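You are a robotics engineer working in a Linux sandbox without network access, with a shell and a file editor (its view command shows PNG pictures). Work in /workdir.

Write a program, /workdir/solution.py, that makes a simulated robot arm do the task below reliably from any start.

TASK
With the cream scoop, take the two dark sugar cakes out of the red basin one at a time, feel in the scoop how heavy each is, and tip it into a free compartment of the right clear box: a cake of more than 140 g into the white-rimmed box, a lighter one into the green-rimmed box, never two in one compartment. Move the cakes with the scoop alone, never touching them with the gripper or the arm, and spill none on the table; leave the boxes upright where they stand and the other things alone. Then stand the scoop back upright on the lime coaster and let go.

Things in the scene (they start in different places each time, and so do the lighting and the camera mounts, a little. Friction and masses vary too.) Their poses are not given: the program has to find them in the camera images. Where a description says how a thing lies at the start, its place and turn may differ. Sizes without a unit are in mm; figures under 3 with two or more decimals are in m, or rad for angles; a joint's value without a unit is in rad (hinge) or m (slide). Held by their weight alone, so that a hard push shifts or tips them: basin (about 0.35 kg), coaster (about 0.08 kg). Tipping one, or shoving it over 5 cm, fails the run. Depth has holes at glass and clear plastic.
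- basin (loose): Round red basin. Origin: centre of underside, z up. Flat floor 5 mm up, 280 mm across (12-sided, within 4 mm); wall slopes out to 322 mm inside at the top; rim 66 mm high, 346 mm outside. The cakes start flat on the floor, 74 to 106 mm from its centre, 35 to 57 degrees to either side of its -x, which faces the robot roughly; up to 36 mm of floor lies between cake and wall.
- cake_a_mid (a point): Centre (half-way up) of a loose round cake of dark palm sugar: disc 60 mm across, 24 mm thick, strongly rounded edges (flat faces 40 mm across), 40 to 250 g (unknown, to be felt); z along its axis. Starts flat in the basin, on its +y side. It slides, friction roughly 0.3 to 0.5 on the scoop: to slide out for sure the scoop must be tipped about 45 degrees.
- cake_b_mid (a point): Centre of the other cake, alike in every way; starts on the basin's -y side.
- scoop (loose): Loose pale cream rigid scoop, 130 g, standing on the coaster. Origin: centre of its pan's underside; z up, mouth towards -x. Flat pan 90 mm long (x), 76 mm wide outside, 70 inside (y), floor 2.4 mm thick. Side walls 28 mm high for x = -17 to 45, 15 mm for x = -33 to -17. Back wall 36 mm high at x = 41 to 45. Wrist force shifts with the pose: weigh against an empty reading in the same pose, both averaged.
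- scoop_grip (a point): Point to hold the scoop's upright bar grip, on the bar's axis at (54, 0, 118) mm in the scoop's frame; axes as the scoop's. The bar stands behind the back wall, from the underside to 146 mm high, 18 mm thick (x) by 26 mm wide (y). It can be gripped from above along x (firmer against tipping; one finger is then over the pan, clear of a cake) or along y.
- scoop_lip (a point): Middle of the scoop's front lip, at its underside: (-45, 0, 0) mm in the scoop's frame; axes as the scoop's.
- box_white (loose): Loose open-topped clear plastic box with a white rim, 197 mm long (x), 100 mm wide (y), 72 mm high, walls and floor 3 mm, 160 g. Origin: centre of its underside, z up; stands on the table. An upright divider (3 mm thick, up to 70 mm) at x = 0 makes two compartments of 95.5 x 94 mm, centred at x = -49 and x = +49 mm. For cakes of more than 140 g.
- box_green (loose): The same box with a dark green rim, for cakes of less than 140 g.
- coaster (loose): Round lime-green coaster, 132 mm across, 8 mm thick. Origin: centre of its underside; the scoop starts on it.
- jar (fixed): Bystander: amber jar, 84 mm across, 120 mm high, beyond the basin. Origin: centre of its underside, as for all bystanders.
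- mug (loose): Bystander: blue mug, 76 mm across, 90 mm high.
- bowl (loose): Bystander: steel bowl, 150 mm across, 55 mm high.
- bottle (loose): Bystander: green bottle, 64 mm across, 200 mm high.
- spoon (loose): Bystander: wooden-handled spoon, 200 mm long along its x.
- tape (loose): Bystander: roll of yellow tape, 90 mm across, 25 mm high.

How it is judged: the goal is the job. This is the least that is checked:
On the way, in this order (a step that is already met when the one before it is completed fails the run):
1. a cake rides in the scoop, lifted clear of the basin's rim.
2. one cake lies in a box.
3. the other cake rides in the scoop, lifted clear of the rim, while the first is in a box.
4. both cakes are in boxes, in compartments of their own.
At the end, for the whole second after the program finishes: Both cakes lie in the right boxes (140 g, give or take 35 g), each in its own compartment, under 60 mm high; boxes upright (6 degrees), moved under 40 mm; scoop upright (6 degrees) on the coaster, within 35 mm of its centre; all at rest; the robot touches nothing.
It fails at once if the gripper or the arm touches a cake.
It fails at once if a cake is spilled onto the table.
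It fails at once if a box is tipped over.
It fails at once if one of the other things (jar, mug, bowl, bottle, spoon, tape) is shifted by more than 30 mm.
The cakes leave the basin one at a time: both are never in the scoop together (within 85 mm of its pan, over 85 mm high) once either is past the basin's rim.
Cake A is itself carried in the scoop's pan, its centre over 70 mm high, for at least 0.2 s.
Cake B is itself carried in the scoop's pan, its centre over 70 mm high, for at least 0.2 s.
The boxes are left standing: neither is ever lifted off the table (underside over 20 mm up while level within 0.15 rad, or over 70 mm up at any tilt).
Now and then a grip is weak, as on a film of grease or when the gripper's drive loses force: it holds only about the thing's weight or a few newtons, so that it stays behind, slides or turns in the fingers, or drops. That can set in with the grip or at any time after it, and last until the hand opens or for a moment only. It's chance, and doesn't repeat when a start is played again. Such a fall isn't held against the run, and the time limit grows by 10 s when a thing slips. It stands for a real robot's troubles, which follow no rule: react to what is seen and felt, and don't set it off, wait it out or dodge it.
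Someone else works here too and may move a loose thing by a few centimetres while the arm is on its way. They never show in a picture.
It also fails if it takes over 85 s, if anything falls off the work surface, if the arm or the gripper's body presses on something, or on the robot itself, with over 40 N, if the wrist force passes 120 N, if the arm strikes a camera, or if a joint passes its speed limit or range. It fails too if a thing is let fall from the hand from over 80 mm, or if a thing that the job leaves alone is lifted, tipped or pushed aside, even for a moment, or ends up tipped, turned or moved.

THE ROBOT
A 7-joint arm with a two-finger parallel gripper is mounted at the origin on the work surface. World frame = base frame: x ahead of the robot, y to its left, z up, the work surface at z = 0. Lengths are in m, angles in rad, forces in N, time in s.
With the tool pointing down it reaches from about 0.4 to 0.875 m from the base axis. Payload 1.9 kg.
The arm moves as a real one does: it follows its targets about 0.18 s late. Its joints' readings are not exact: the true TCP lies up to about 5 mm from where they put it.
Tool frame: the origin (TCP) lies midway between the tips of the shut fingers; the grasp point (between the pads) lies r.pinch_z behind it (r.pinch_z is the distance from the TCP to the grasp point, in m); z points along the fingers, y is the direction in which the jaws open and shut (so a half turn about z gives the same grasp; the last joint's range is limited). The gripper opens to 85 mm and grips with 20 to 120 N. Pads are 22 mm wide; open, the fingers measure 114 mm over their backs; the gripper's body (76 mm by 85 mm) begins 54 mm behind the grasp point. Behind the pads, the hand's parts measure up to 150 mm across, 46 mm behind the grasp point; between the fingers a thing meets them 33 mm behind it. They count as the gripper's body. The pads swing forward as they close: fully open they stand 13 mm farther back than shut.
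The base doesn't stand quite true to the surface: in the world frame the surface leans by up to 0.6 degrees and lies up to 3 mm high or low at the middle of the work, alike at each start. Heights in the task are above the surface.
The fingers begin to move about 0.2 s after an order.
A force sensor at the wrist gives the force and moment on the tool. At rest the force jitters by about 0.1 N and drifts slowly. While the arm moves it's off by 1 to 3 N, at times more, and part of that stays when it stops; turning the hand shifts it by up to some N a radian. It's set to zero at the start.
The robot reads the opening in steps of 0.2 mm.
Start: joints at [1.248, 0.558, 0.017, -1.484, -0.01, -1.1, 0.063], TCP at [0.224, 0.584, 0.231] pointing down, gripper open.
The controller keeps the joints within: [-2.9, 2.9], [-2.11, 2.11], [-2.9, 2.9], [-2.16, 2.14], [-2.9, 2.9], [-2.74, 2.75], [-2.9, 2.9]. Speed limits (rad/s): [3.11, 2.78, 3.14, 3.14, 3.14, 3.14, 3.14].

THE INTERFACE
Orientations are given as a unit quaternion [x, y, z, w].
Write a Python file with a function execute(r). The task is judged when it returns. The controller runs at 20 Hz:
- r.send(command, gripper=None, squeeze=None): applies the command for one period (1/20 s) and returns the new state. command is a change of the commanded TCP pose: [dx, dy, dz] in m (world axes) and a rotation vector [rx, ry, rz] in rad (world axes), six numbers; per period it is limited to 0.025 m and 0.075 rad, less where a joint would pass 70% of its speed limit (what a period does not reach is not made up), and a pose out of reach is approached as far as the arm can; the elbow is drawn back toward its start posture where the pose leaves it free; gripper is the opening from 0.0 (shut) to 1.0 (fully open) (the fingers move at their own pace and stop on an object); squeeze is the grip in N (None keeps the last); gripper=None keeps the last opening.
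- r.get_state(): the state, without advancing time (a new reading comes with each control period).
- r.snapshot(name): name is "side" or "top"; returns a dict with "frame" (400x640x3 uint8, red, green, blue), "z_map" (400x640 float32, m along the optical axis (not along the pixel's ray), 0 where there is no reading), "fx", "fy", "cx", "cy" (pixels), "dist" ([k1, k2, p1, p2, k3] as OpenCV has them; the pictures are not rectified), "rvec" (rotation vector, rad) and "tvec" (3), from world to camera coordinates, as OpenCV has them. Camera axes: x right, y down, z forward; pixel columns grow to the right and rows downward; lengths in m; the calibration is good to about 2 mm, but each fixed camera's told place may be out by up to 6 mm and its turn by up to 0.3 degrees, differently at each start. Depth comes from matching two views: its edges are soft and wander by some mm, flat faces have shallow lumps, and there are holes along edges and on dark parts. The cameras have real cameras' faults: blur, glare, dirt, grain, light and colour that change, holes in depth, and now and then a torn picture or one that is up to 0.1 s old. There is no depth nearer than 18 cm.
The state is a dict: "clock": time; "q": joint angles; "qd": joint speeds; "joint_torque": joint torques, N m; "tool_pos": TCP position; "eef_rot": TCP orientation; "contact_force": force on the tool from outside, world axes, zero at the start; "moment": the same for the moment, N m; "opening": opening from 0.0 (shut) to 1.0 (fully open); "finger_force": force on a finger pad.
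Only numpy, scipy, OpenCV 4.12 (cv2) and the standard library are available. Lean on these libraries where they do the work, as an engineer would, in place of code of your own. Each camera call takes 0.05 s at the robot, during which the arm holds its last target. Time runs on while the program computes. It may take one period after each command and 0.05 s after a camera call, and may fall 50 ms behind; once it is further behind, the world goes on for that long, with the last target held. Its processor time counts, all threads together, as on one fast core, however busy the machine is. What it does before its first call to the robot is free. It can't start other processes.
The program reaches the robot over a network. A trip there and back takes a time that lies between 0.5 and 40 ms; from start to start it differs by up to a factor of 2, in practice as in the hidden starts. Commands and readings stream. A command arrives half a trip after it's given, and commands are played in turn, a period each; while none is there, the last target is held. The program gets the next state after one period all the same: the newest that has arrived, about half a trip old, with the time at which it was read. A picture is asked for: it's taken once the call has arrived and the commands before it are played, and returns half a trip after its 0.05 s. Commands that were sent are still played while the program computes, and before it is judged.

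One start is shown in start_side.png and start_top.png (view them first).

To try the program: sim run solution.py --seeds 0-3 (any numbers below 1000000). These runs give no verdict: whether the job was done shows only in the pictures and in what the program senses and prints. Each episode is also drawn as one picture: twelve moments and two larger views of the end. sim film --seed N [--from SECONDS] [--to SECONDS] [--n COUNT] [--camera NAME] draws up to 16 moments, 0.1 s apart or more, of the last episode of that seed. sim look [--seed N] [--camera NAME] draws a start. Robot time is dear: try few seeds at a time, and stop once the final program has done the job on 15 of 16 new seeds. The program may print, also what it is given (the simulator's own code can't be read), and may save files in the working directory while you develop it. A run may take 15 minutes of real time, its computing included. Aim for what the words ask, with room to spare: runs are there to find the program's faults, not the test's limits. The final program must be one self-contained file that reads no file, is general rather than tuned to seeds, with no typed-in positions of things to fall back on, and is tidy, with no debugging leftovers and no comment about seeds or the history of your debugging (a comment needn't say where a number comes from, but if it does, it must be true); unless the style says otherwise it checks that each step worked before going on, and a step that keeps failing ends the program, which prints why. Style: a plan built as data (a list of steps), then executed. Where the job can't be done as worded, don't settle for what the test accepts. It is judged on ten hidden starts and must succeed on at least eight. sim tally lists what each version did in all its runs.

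View /workdir/start_side.png

View /workdir/start_top.png

```bash
cd /workdir; ls -la; sim --help; sim run --help; sim film --help; sim look --help; nproc; python3 -V
```

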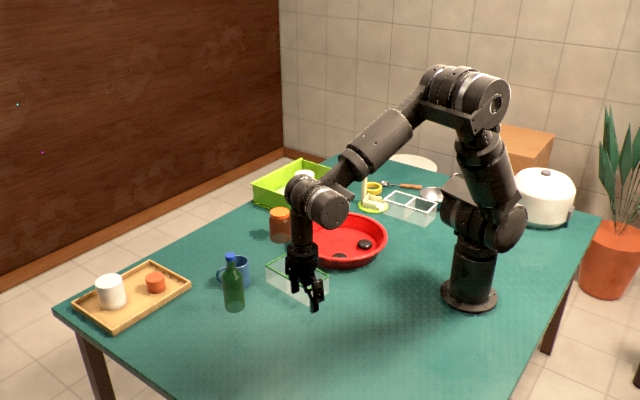

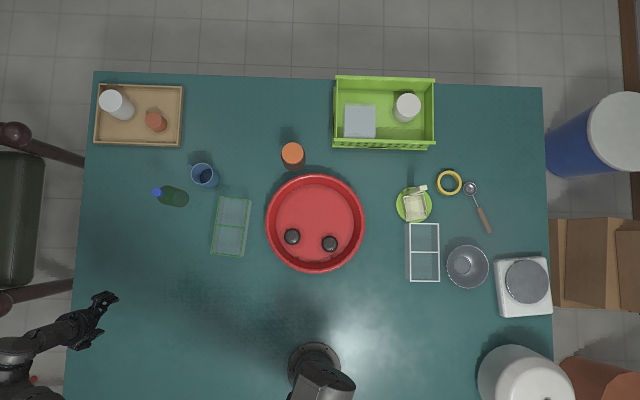

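```text
total 684
drwxr-xr-x  3 agent agent   4096 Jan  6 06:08 .
drwxr-xr-x 23 root  root    4096 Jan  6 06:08 ..
drwxr-xr-x  2 agent agent   4096 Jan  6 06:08 pics
-rw-r--r--  1 agent agent 380961 Jan  1  1970 start_side.png
-rw-r--r--  1 agent agent 299889 Jan  1  1970 start_top.png
usage: sim [-h] {run,look,film,tally} ...

positional arguments:
  {run,look,film,tally}

options:
  -h, --help            show this help message and exit
usage: sim run [-h] [--seeds SEEDS] [--film] program

positional arguments:
  program

options:
  -h, --help     show this help message and exit
  --seeds SEEDS
  --film
usage: sim film [-h] [--seed SEED] [--from START] [--to STOP] [--n N]
                [--camera CAMERA]

options:
  -h, --help       show this help message and exit
  --seed SEED
  --from START
  --to STOP
  --n N
  --camera CAMERA
usage: sim look [-h] [--seed SEED] [--camera CAMERA]

options:
  -h, --help       show this help message and exit
  --seed SEED
  --camera CAMERA
4
Python 3.13.15
```

```bash
cd /workdir; mkdir -p data; cat > grab.py <<'E'
import numpy as np, pickle, time, os
def execute(r):
    s=r.get_state(); print(s, r.pinch_z, [a for a in dir(r) if not a.startswith('_')])
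    d={'state':s}
    for n in ('top','side'):
        d[n]=[r.snapshot(n) for i in range(4)]
    k=len(os.listdir('data'))
    pickle.dump(d,open(f'data/g{k}_{int(time.time()*1000)%100000}.pkl','wb'))
    for n in ('top','side'): print({k:v for k,v in d[n][0].items() if k not in('frame','z_map')})
E
sim run grab.py --seeds 0-5; ls data pics; sim tally
```

```text
seed 0: ran (1.77 s)
  peaks (forces smoothed over 0.04 s; joint_speed as a share of its limit): {'wrist_N': 0.12, 'joint_speed': 0.0}
  printed:
    {'clock': 0.0, 'q': array([ 1.24818012,  0.55887054,  0.01739335, -1.48482503, -0.01020976,
           -1.09960263,  0.06260491]), 'qd': array([-0.00173041, -0.00224169, -0.00123643, -0.0005176 ,  0.00074344,
            0.00210053,  0.00032576]), 'joint_torque': array([ 5.20126744e-01, -7.70760135e+01, -2.27380549e+00,  1.48976941e+01,
           -7.00487111e-01, -2.86510014e-02,  5.05269305e-03]), 'tool_pos': array([0.2233887 , 0.58336063, 0.23040975]), 'eef_rot': array([ 8.23924620e-01,  5.66698830e-01, -6.76588901e-04,  4.46453141e-04]), 'contact_force': array([0., 0., 0.]), 'moment': array([-0.00288492, -0.00186607, -0.00433938]), 'finger_force': 0.0, 'opening': 0.9989461358313818} 0.0187 ['Unreachable', 'get_state', 'pinch_z', 'send', 'snapshot']
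    {'fx': 344.30555555555554, 'fy': 344.30555555555554, 'cx': 319.5, 'cy': 199.5, 'dist': array([-0.,  0.,  0.,  0.,  0.]), 'rvec': array([ 2.16439957, -2.14059295,  0.14276128]), 'tvec': array([-0.00173702,  0.58377683,  1.17779934])}
    {'fx': 512.1111111111111, 'fy': 512.1111111111111, 'cx': 324.9444444444444, 'cy': 211.94444444444443, 'dist': array([-0.0057,  0.    ,  0.    ,  0.    ,  0.    ]), 'rvec': array([ 0.75615179, -2.34152573,  1.36593143]), 'tvec': array([0.46921253, 0.23982536, 1.70627847])}
seed 1: ran (1.81 s)
  peaks (forces smoothed over 0.04 s; joint_speed as a share of its limit): {'wrist_N': 0.12, 'joint_speed': 0.0}
  printed:
    {'clock': 0.0, 'q': array([ 1.24818335,  0.5588735 ,  0.01738885, -1.48482824, -0.01020885,
           -1.09959409,  0.06259852]), 'qd': array([-0.00150108, -0.00165927,  0.00175561,  0.0008391 ,  0.0009403 ,
            0.00091013,  0.00077506]), 'joint_torque': array([ 5.20858397e-01, -7.70705693e+01, -2.27118827e+00,  1.49041748e+01,
           -6.95637493e-01, -2.65600497e-02,  4.96745163e-03]), 'tool_pos': array([0.2233891 , 0.58336107, 0.23040701]), 'eef_rot': array([ 8.23923089e-01,  5.66701057e-01, -6.75213513e-04,  4.46325485e-04]), 'contact_force': array([0., 0., 0.]), 'moment': array([ 0.00428215, -0.00979735,  0.00289865]), 'finger_force': 0.0, 'opening': 0.9989461358313818} 0.0187 ['Unreachable', 'get_state', 'pinch_z', 'send', 'snapshot']
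    {'fx': 344.30555555555554, 'fy': 344.30555555555554, 'cx': 319.5, 'cy': 199.5, 'dist': array([-0.,  0.,  0.,  0.,  0.]), 'rvec': array([ 2.17931027, -2.14516322,  0.17559811]), 'tvec': array([-0.01429724,  0.58551548,  1.15773967])}
    {'fx': 512.1111111111111, 'fy': 512.1111111111111, 'cx': 324.9444444444444, 'cy': 211.94444444444443, 'dist': array([-0.0057,  0.    ,  0.    ,  0.    ,  0.    ]), 'rvec': array([ 0.74474199, -2.34802216,  1.37665829]), 'tvec': array([0.46115616, 0.24632777, 1.69878355])}
seed 2: ran (1.76 s)
  peaks (forces smoothed over 0.04 s; joint_speed as a share of its limit): {'wrist_N': 0.12, 'joint_speed': 0.0}
  printed:
    {'clock': 0.0, 'q': array([ 1.2481877 ,  0.55887361,  0.01739092, -1.48482533, -0.01021236,
           -1.0995915 ,  0.06260068]), 'qd': array([ 0.00081546, -0.00103356,  0.0010022 , -0.00166091,  0.00074671,
            0.00010994,  0.00029028]), 'joint_torque': array([ 5.20028528e-01, -7.70755665e+01, -2.27932505e+00,  1.48976347e+01,
           -6.98995617e-01, -2.82815117e-02, -8.36062705e-04]), 'tool_pos': array([0.2233872 , 0.58336457, 0.230408  ]), 'eef_rot': array([ 8.23921525e-01,  5.66703335e-01, -6.72452627e-04,  4.45460092e-04]), 'contact_force': array([0., 0., 0.]), 'moment': array([ 0.00107844,  0.00562631, -0.0030643 ]), 'finger_force': 0.0, 'opening': 0.9989461358313818} 0.0187 ['Unreachable', 'get_state', 'pinch_z', 'send', 'snapshot']
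    {'fx': 344.30555555555554, 'fy': 344.30555555555554, 'cx': 319.5, 'cy': 199.5, 'dist': array([-0.,  0.,  0.,  0.,  0.]), 'rvec': array([ 2.14046127, -2.13899389,  0.10711381]), 'tvec': array([0.03147019, 0.57608225, 1.16239475])}
    {'fx': 512.1111111111111, 'fy': 512.1111111111111, 'cx': 324.9444444444444, 'cy': 211.94444444444443, 'dist': array([-0.0057,  0.    ,  0.    ,  0.    ,  0.    ]), 'rvec': array([ 0.78548937, -2.32994468,  1.38602389]), 'tvec': array([0.47134517, 0.26940052, 1.71008415])}
seed 3: ran (1.77 s)
  peaks (forces smoothed over 0.04 s; joint_speed as a share of its limit): {'wrist_N': 0.12, 'joint_speed': 0.0}
  printed:
    {'clock': 0.0, 'q': array([ 1.24818457,  0.55887303,  0.0173877 , -1.4848257 , -0.01020451,
           -1.09959579,  0.06260169]), 'qd': array([-3.15108546e-06, -7.24042042e-04, -2.47115300e-04, -1.29576536e-03,
           -1.30847803e-05, -1.23447574e-03,  8.57701848e-05]), 'joint_torque': array([ 5.25555804e-01, -7.70732416e+01, -2.27648270e+00,  1.48926628e+01,
           -6.99137156e-01, -2.51215653e-02,  6.10367804e-03]), 'tool_pos': array([0.22338799, 0.58336202, 0.23040806]), 'eef_rot': array([ 8.23924486e-01,  5.66699027e-01, -6.75700092e-04,  4.44649721e-04]), 'contact_force': array([0., 0., 0.]), 'moment': array([-0.00284995, -0.00396195, -0.00605851]), 'finger_force': 0.0, 'opening': 0.9989461358313818} 0.0187 ['Unreachable', 'get_state', 'pinch_z', 'send', 'snapshot']
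    {'fx': 344.30555555555554, 'fy': 344.30555555555554, 'cx': 319.5, 'cy': 199.5, 'dist': array([-0.,  0.,  0.,  0.,  0.]), 'rvec': array([ 2.18781188, -2.15577423,  0.0946445 ]), 'tvec': array([-0.00932255,  0.56256696,  1.21447569])}
    {'fx': 512.1111111111111, 'fy': 512.1111111111111, 'cx': 324.9444444444444, 'cy': 211.94444444444443, 'dist': array([-0.0057,  0.    ,  0.    ,  0.    ,  0.    ]), 'rvec': array([ 0.77546704, -2.34731452,  1.37544377]), 'tvec': array([0.47376766, 0.23903683, 1.7048575 ])}
seed 4: ran (1.79 s)
  peaks (forces smoothed over 0.04 s; joint_speed as a share of its limit): {'wrist_N': 0.12, 'joint_speed': 0.0}
  printed:
    {'clock': 0.0, 'q': array([ 1.24818411,  0.55887364,  0.01739001, -1.48482311, -0.01020818,
           -1.09959601,  0.06259469]), 'qd': array([-6.15576864e-04, -2.28860867e-03, -6.57602053e-04, -1.47732497e-04,
            5.88390308e-04, -5.94410825e-04,  8.17040259e-05]), 'joint_torque': array([ 5.21982272e-01, -7.70799725e+01, -2.27847218e+00,  1.48986332e+01,
           -7.01613787e-01, -2.11143421e-02, -2.15491784e-03]), 'tool_pos': array([0.22338848, 0.58336345, 0.23040862]), 'eef_rot': array([ 8.23921608e-01,  5.66703213e-01, -6.74367738e-04,  4.44901044e-04]), 'contact_force': array([0., 0., 0.]), 'moment': array([ 0.01125318, -0.00808251,  0.01208463]), 'finger_force': 0.0, 'opening': 0.9989461358313818} 0.0187 ['Unreachable', 'get_state', 'pinch_z', 'send', 'snapshot']
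    {'fx': 344.30555555555554, 'fy': 344.30555555555554, 'cx': 319.5, 'cy': 199.5, 'dist': array([-0.,  0.,  0.,  0.,  0.]), 'rvec': array([ 2.12271639, -2.18164965,  0.14054844]), 'tvec': array([0.011053  , 0.59937067, 1.1819471 ])}
    {'fx': 512.1111111111111, 'fy': 512.1111111111111, 'cx': 324.9444444444444, 'cy': 211.94444444444443, 'dist': array([-0.0057,  0.    ,  0.    ,  0.    ,  0.    ]), 'rvec': array([ 0.75236591, -2.33435958,  1.36183669]), 'tvec': array([0.48183986, 0.23097465, 1.70923621])}
seed 5: ran (1.77 s)
  peaks (forces smoothed over 0.04 s; joint_speed as a share of its limit): {'wrist_N': 0.12, 'joint_speed': 0.0}
  printed:
    {'clock': 0.0, 'q': array([ 1.24818481,  0.55887022,  0.01738917, -1.48483062, -0.01020756,
           -1.09960007,  0.06259371]), 'qd': array([-0.00093136, -0.00298234,  0.00053927, -0.00054204,  0.00067818,
           -0.0022582 , -0.00082755]), 'joint_torque': array([ 5.24253031e-01, -7.70812948e+01, -2.27348249e+00,  1.48901569e+01,
           -7.02596204e-01, -2.96335683e-02,  7.27438601e-03]), 'tool_pos': array([0.22338685, 0.58335881, 0.23040814]), 'eef_rot': array([ 8.23921392e-01,  5.66703522e-01, -6.77597706e-04,  4.47389430e-04]), 'contact_force': array([0., 0., 0.]), 'moment': array([-0.00095102,  0.00254559,  0.0040806 ]), 'finger_force': 0.0, 'opening': 0.9989461358313818} 0.0187 ['Unreachable', 'get_state', 'pinch_z', 'send', 'snapshot']
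    {'fx': 344.30555555555554, 'fy': 344.30555555555554, 'cx': 319.5, 'cy': 199.5, 'dist': array([-0.,  0.,  0.,  0.,  0.]), 'rvec': array([ 2.15378429, -2.16800044,  0.14034433]), 'tvec': array([-0.0016484 ,  0.57705343,  1.19629631])}
    {'fx': 512.1111111111111, 'fy': 512.1111111111111, 'cx': 324.9444444444444, 'cy': 211.94444444444443, 'dist': array([-0.0057,  0.    ,  0.    ,  0.    ,  0.    ]), 'rvec': array([ 0.73741668, -2.34760998,  1.35784629]), 'tvec': array([0.4717252 , 0.24206614, 1.70999401])}
6 run
data:
g0_60300.pkl
g1_60307.pkl
g2_60333.pkl
g3_60473.pkl
g4_66340.pkl
g5_66381.pkl

pics:
version 1, grab.py: 6 runs, on seeds 0-5; peak wrist force 0 N, highest fall 0 mm, largest shift of a thing to be left alone 0 mm
The program as it stands hasn't run.
```

```bash
cd /workdir; cat > viz.py <<'E'
import numpy as np, cv2, pickle, glob
def load(i): return pickle.load(open(sorted(glob.glob('data/g*.pkl'))[i],'rb'))
def cloud(s):
    K=np.array([[s['fx'],0,s['cx']],[0,s['fy'],s['cy']],[0,0,1]])
    u,v=np.meshgrid(np.arange(640.),np.arange(400.))
    n=cv2.undistortPoints(np.stack([u,v],-1).reshape(-1,1,2),K,s['dist']).reshape(400,640,2)
    z=s['z_map']; P=np.dstack([n*z[...,None],z]); R=cv2.Rodrigues(s['rvec'])[0]
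    W=(P-s['tvec'])@R; W[z==0]=np.nan; return W
if __name__=='__main__':
  rows=[];rs=[]
  for i in range(6):
    d=load(i); s=d['top'][0]
    R=cv2.Rodrigues(s['rvec'])[0]; print(-R.T@s['tvec'], -cv2.Rodrigues(d['side'][0]['rvec'])[0].T@d['side'][0]['tvec'])
    rows.append(cv2.resize(s['frame'][110:320,140:520,::-1],None,fx=2.4,fy=2.4,interpolation=cv2.INTER_CUBIC))
    rs.append(cv2.resize(d['side'][0]['frame'][140:330,190:490,::-1],None,fx=3,fy=3,interpolation=cv2.INTER_CUBIC))
  cv2.imwrite('a.png',np.vstack([np.hstack(rows[i:i+2]) for i in (0,2,4)]))
  cv2.imwrite('b.png',np.vstack([np.hstack(rs[i:i+2]) for i in (0,2,4)]))
  rows=[]
  for i in range(6):
    W=cloud(load(i)['top'][0])[110:320,140:520,2]
    c=cv2.applyColorMap(np.clip(np.nan_to_num(W+.01)/.16*255,0,255).astype('u1'),cv2.COLORMAP_TURBO); c[np.isnan(W)]=0
    rows.append(cv2.resize(c,None,fx=2.4,fy=2.4,interpolation=cv2.INTER_NEAREST))
  cv2.imwrite('c.png',np.vstack([np.hstack(rows[i:i+2]) for i in (0,2,4)]))
E
python3 viz.py
```

View /workdir/a.png

View /workdir/b.png

View /workdir/c.png

```text
[ 0.44859781 -0.00808159  1.26103703] [-0.42679059  1.38590231  1.04175719]
[0.42267757 0.00340921 1.24472557] [-0.44427959  1.3753979   1.04878935]
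[ 0.42002655 -0.00458088  1.22783525] [-0.44284214  1.38374451  1.05274531]
[0.42222015 0.02407725 1.22659869] [-0.42776005  1.37283093  1.04477964]
[ 0.4386686  -0.00508779  1.25056399] [-0.4512025   1.3843121   1.04264264]
[0.42574145 0.00314368 1.25811469] [-0.43799814  1.37239375  1.06296436]
```

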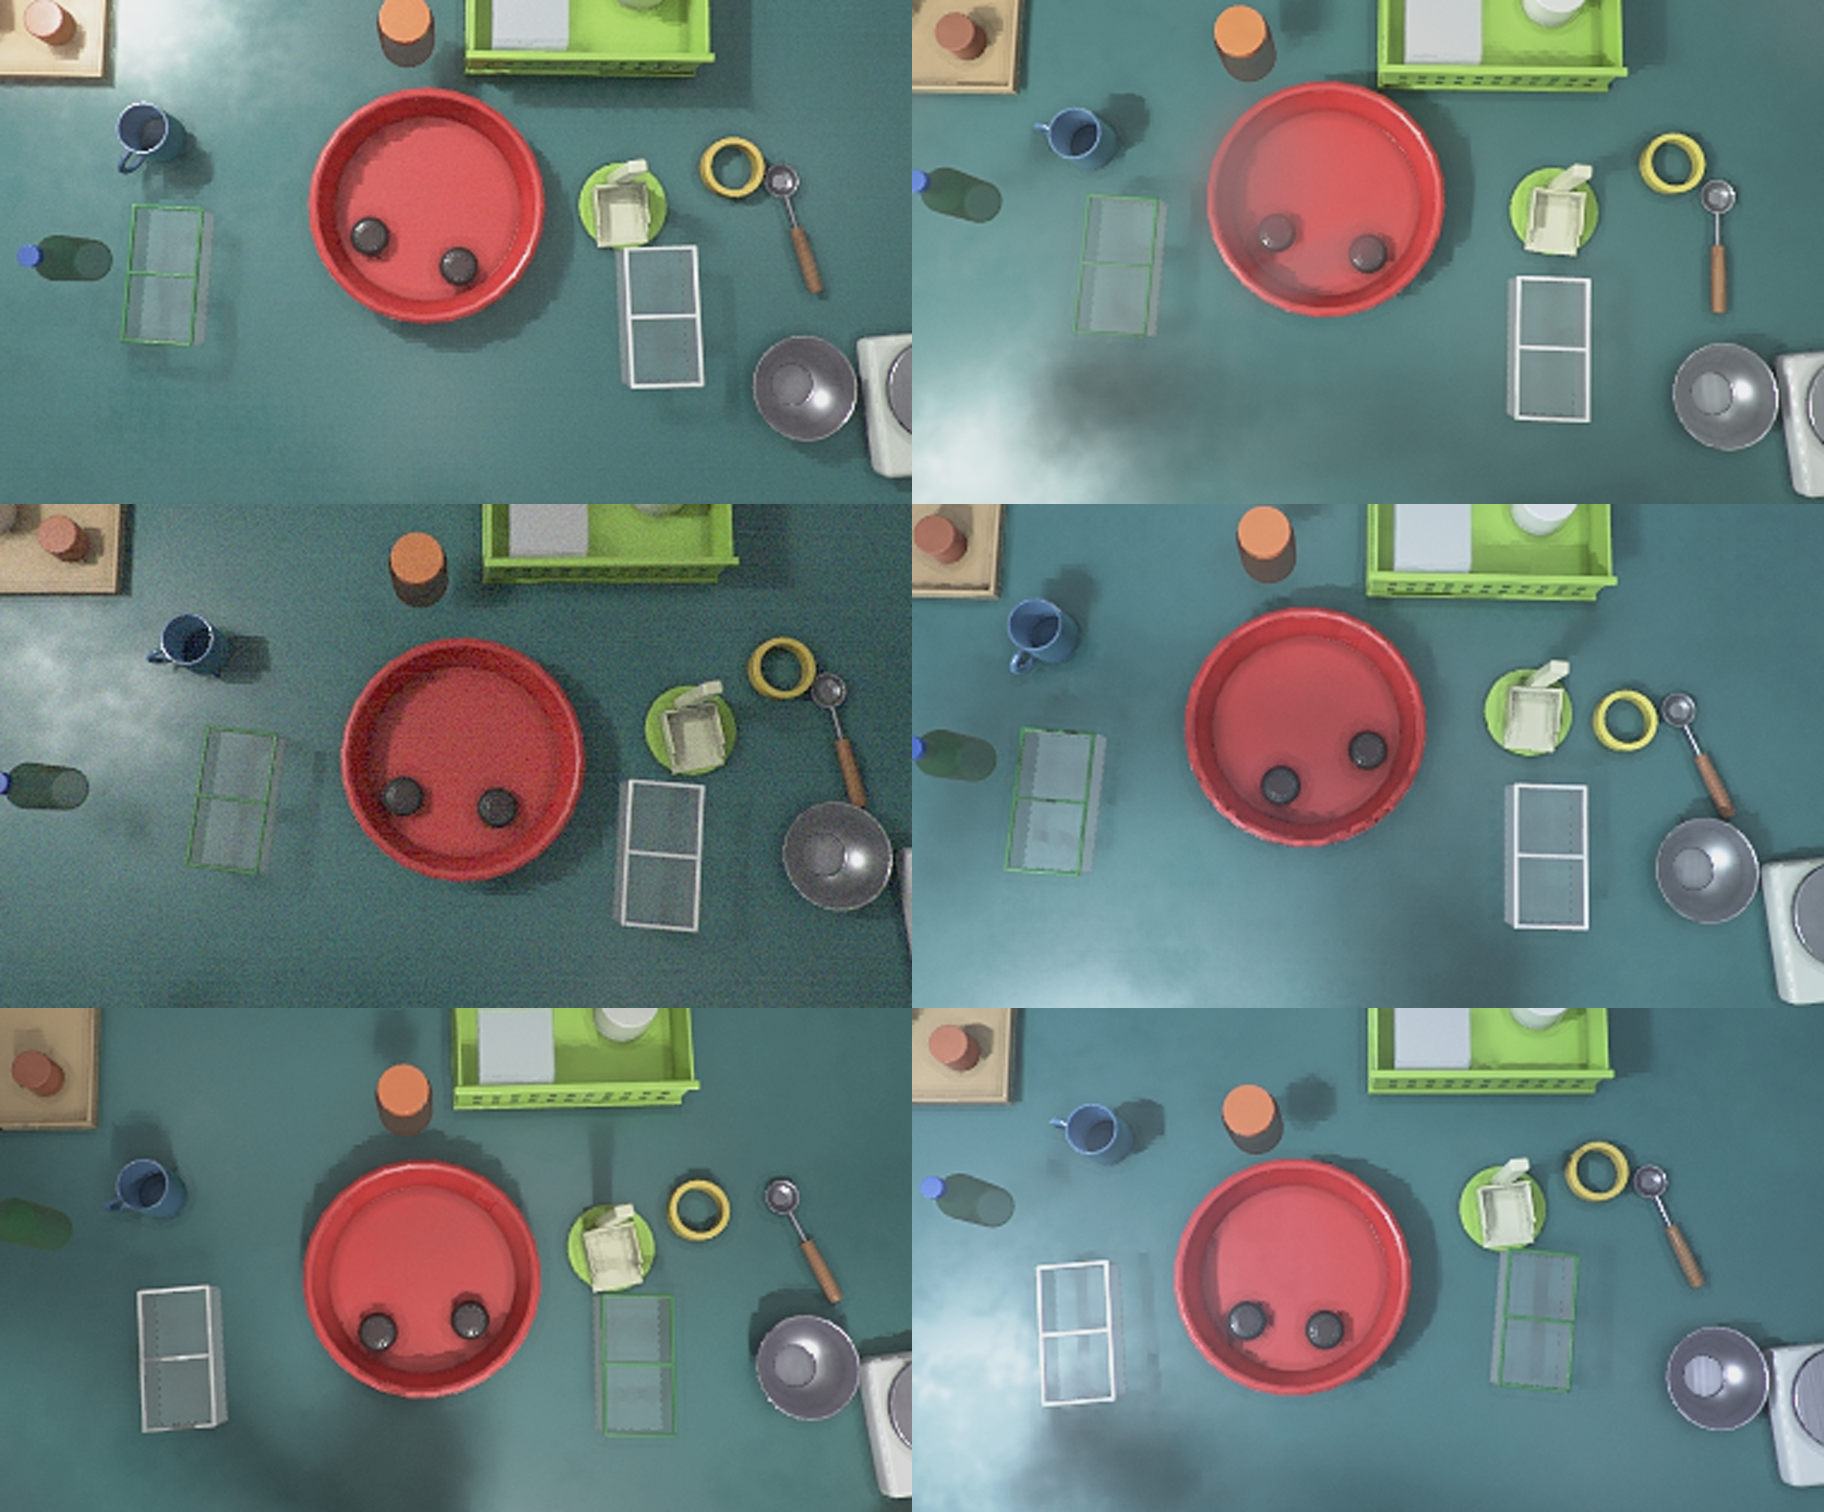

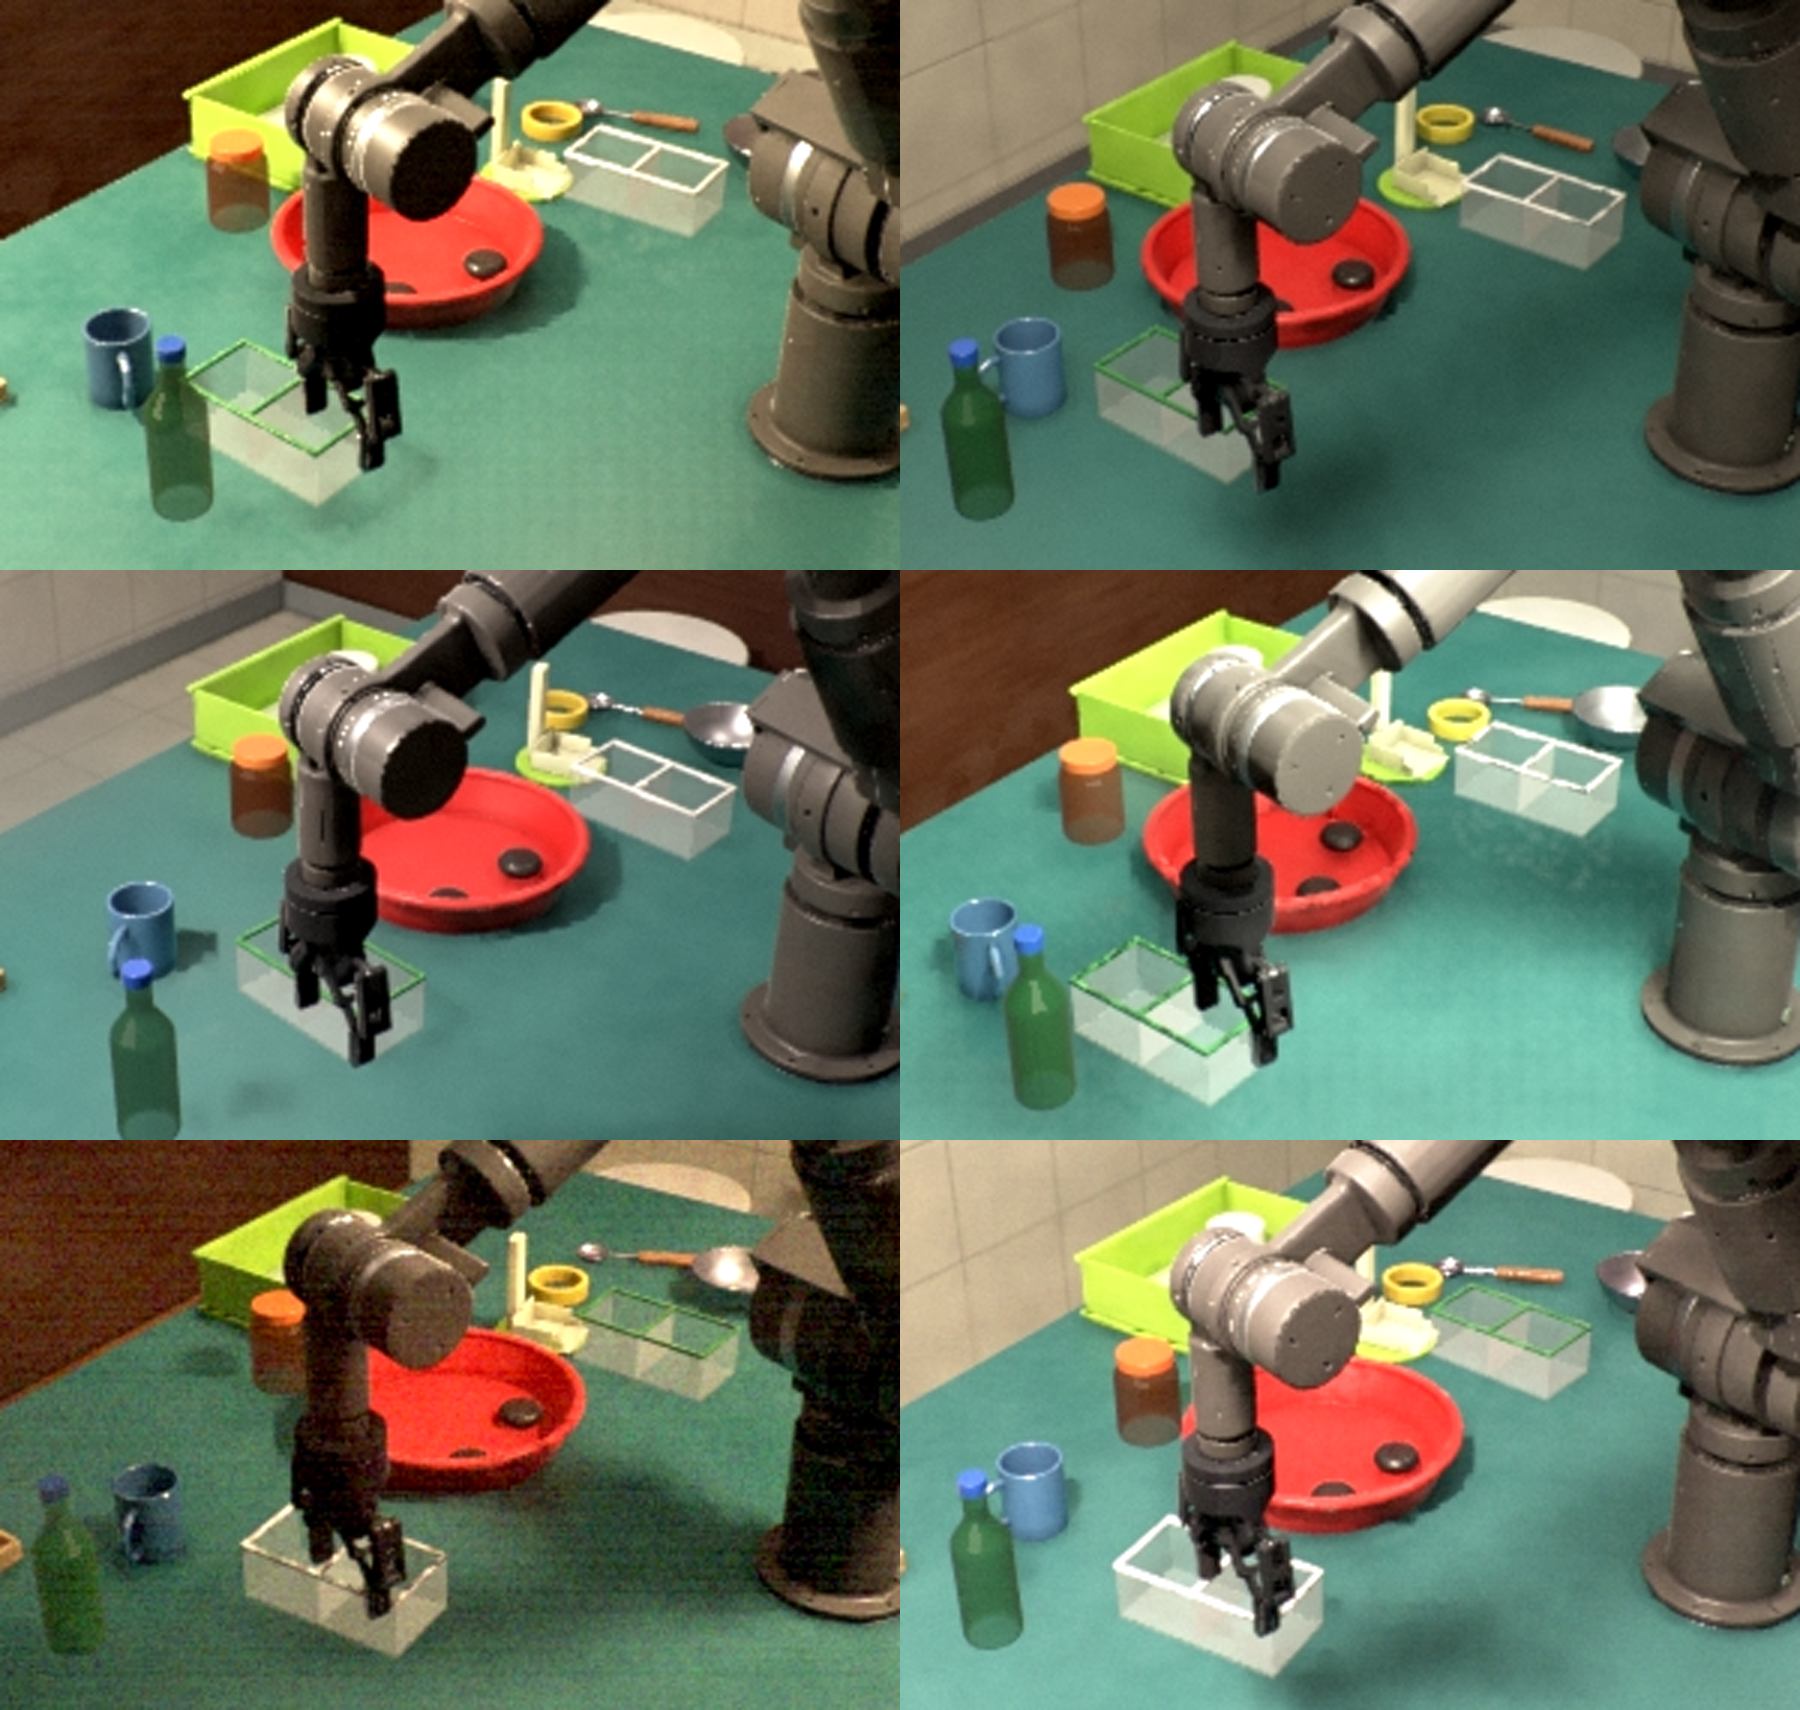

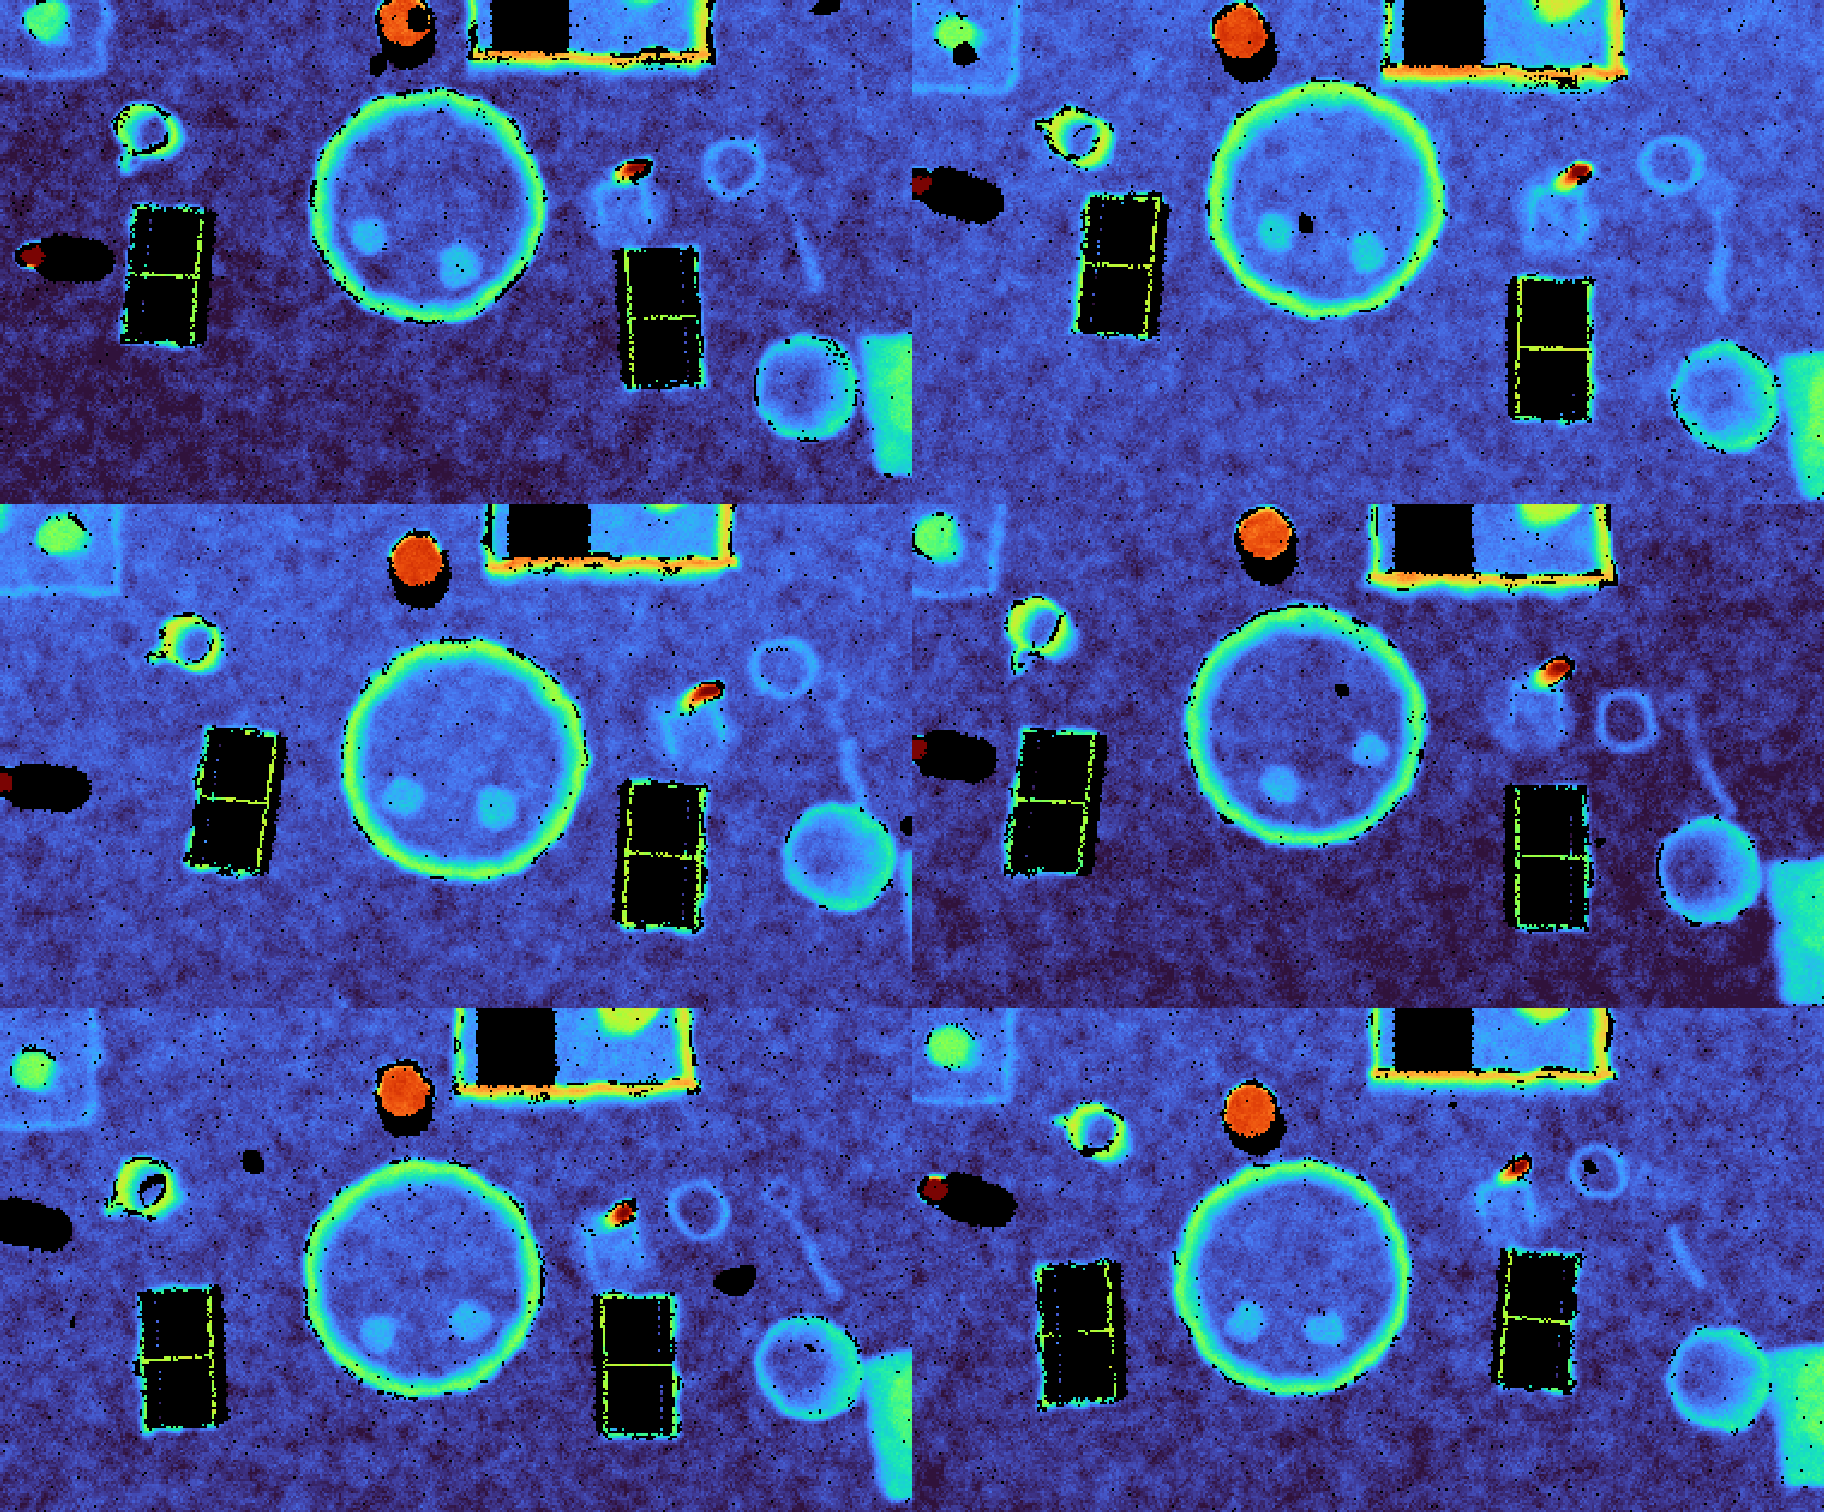

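```bash
cd /workdir; cat > t1.py <<'E'
from viz import *
for i in range(6):
  d=load(i)
  for n in('top','side'):
   for k in (0,3):
    W=cloud(d[n][k]).reshape(-1,3); W=W[np.isfinite(W[:,0])]
    m=(W[:,0]>.15)&(W[:,0]<.95)&(abs(W[:,1])<.65)&(abs(W[:,2])<.025); P=W[m]
    A=np.c_[P[:,0]-.55,P[:,1],np.ones(len(P))]; w=np.ones(len(P),bool)
    for it in range(6):
        c=np.linalg.lstsq(A[w],P[w,2],rcond=None)[0]; e=P[:,2]-A@c; w=abs(e)<2.2*e[w].std()
    print(i,n,np.round(np.degrees(c[:2]),2),round(c[2]*1e3,1),round(e[w].std()*1e3,1))
rows=[]
def proj(s,P): return cv2.projectPoints(np.array(P,float).reshape(-1,3),s['rvec'],s['tvec'],np.array([[s['fx'],0,s['cx']],[0,s['fy'],s['cy']],[0,0,1]]),s['dist'])[0].reshape(-1,2)
r2=[]
for i in range(6):
    d=load(i); f=np.mean([s['frame'] for s in d['top']],0).astype('u1')
    u,v=proj(d['top'][0],[.6,-.32,0])[0].astype(int)
    rows.append(cv2.resize(f[v-35:v+40,u-35:u+40,::-1],None,fx=8,fy=8,interpolation=cv2.INTER_CUBIC))
cv2.imwrite('a.png',np.vstack([np.hstack(rows[:3]),np.hstack(rows[3:])]))
E
python3 t1.py
```

View /workdir/a.png

```text
0 top [ 0.55 -0.3 ] -1.4 3.4
0 top [ 0.57 -0.28] -1.5 3.5
0 side [ 0.87 -0.47] 7.0 4.1
0 side [ 0.76 -0.43] 7.1 4.1
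1 top [ 0.49 -0.06] 5.6 3.3
1 top [ 0.48 -0.04] 5.6 3.3
1 side [0.57 0.03] -9.3 4.1
1 side [0.59 0.  ] -9.2 3.9
2 top [0.66 0.01] 4.5 3.3
2 top [0.63 0.02] 4.5 3.3
2 side [1.07 0.02] 0.2 4.1
2 side [0.88 0.04] 0.1 4.2
3 top [0.61 0.22] -2.4 3.3
3 top [0.61 0.25] -2.4 3.2
3 side [ 0.6  -0.13] -6.0 4.2
3 side [ 0.79 -0.27] -4.3 4.5
4 top [0.58 0.06] 1.4 3.4
4 top [0.6  0.02] 1.2 3.4
4 side [ 0.82 -0.19] 1.1 4.5
4 side [ 0.68 -0.14] 0.6 4.2
5 top [ 0.59 -0.02] 1.2 3.4
5 top [ 0.6  -0.03] 1.3 3.5
5 side [0.96 0.06] 3.8 4.0
5 side [1.05 0.02] 4.7 3.9
```

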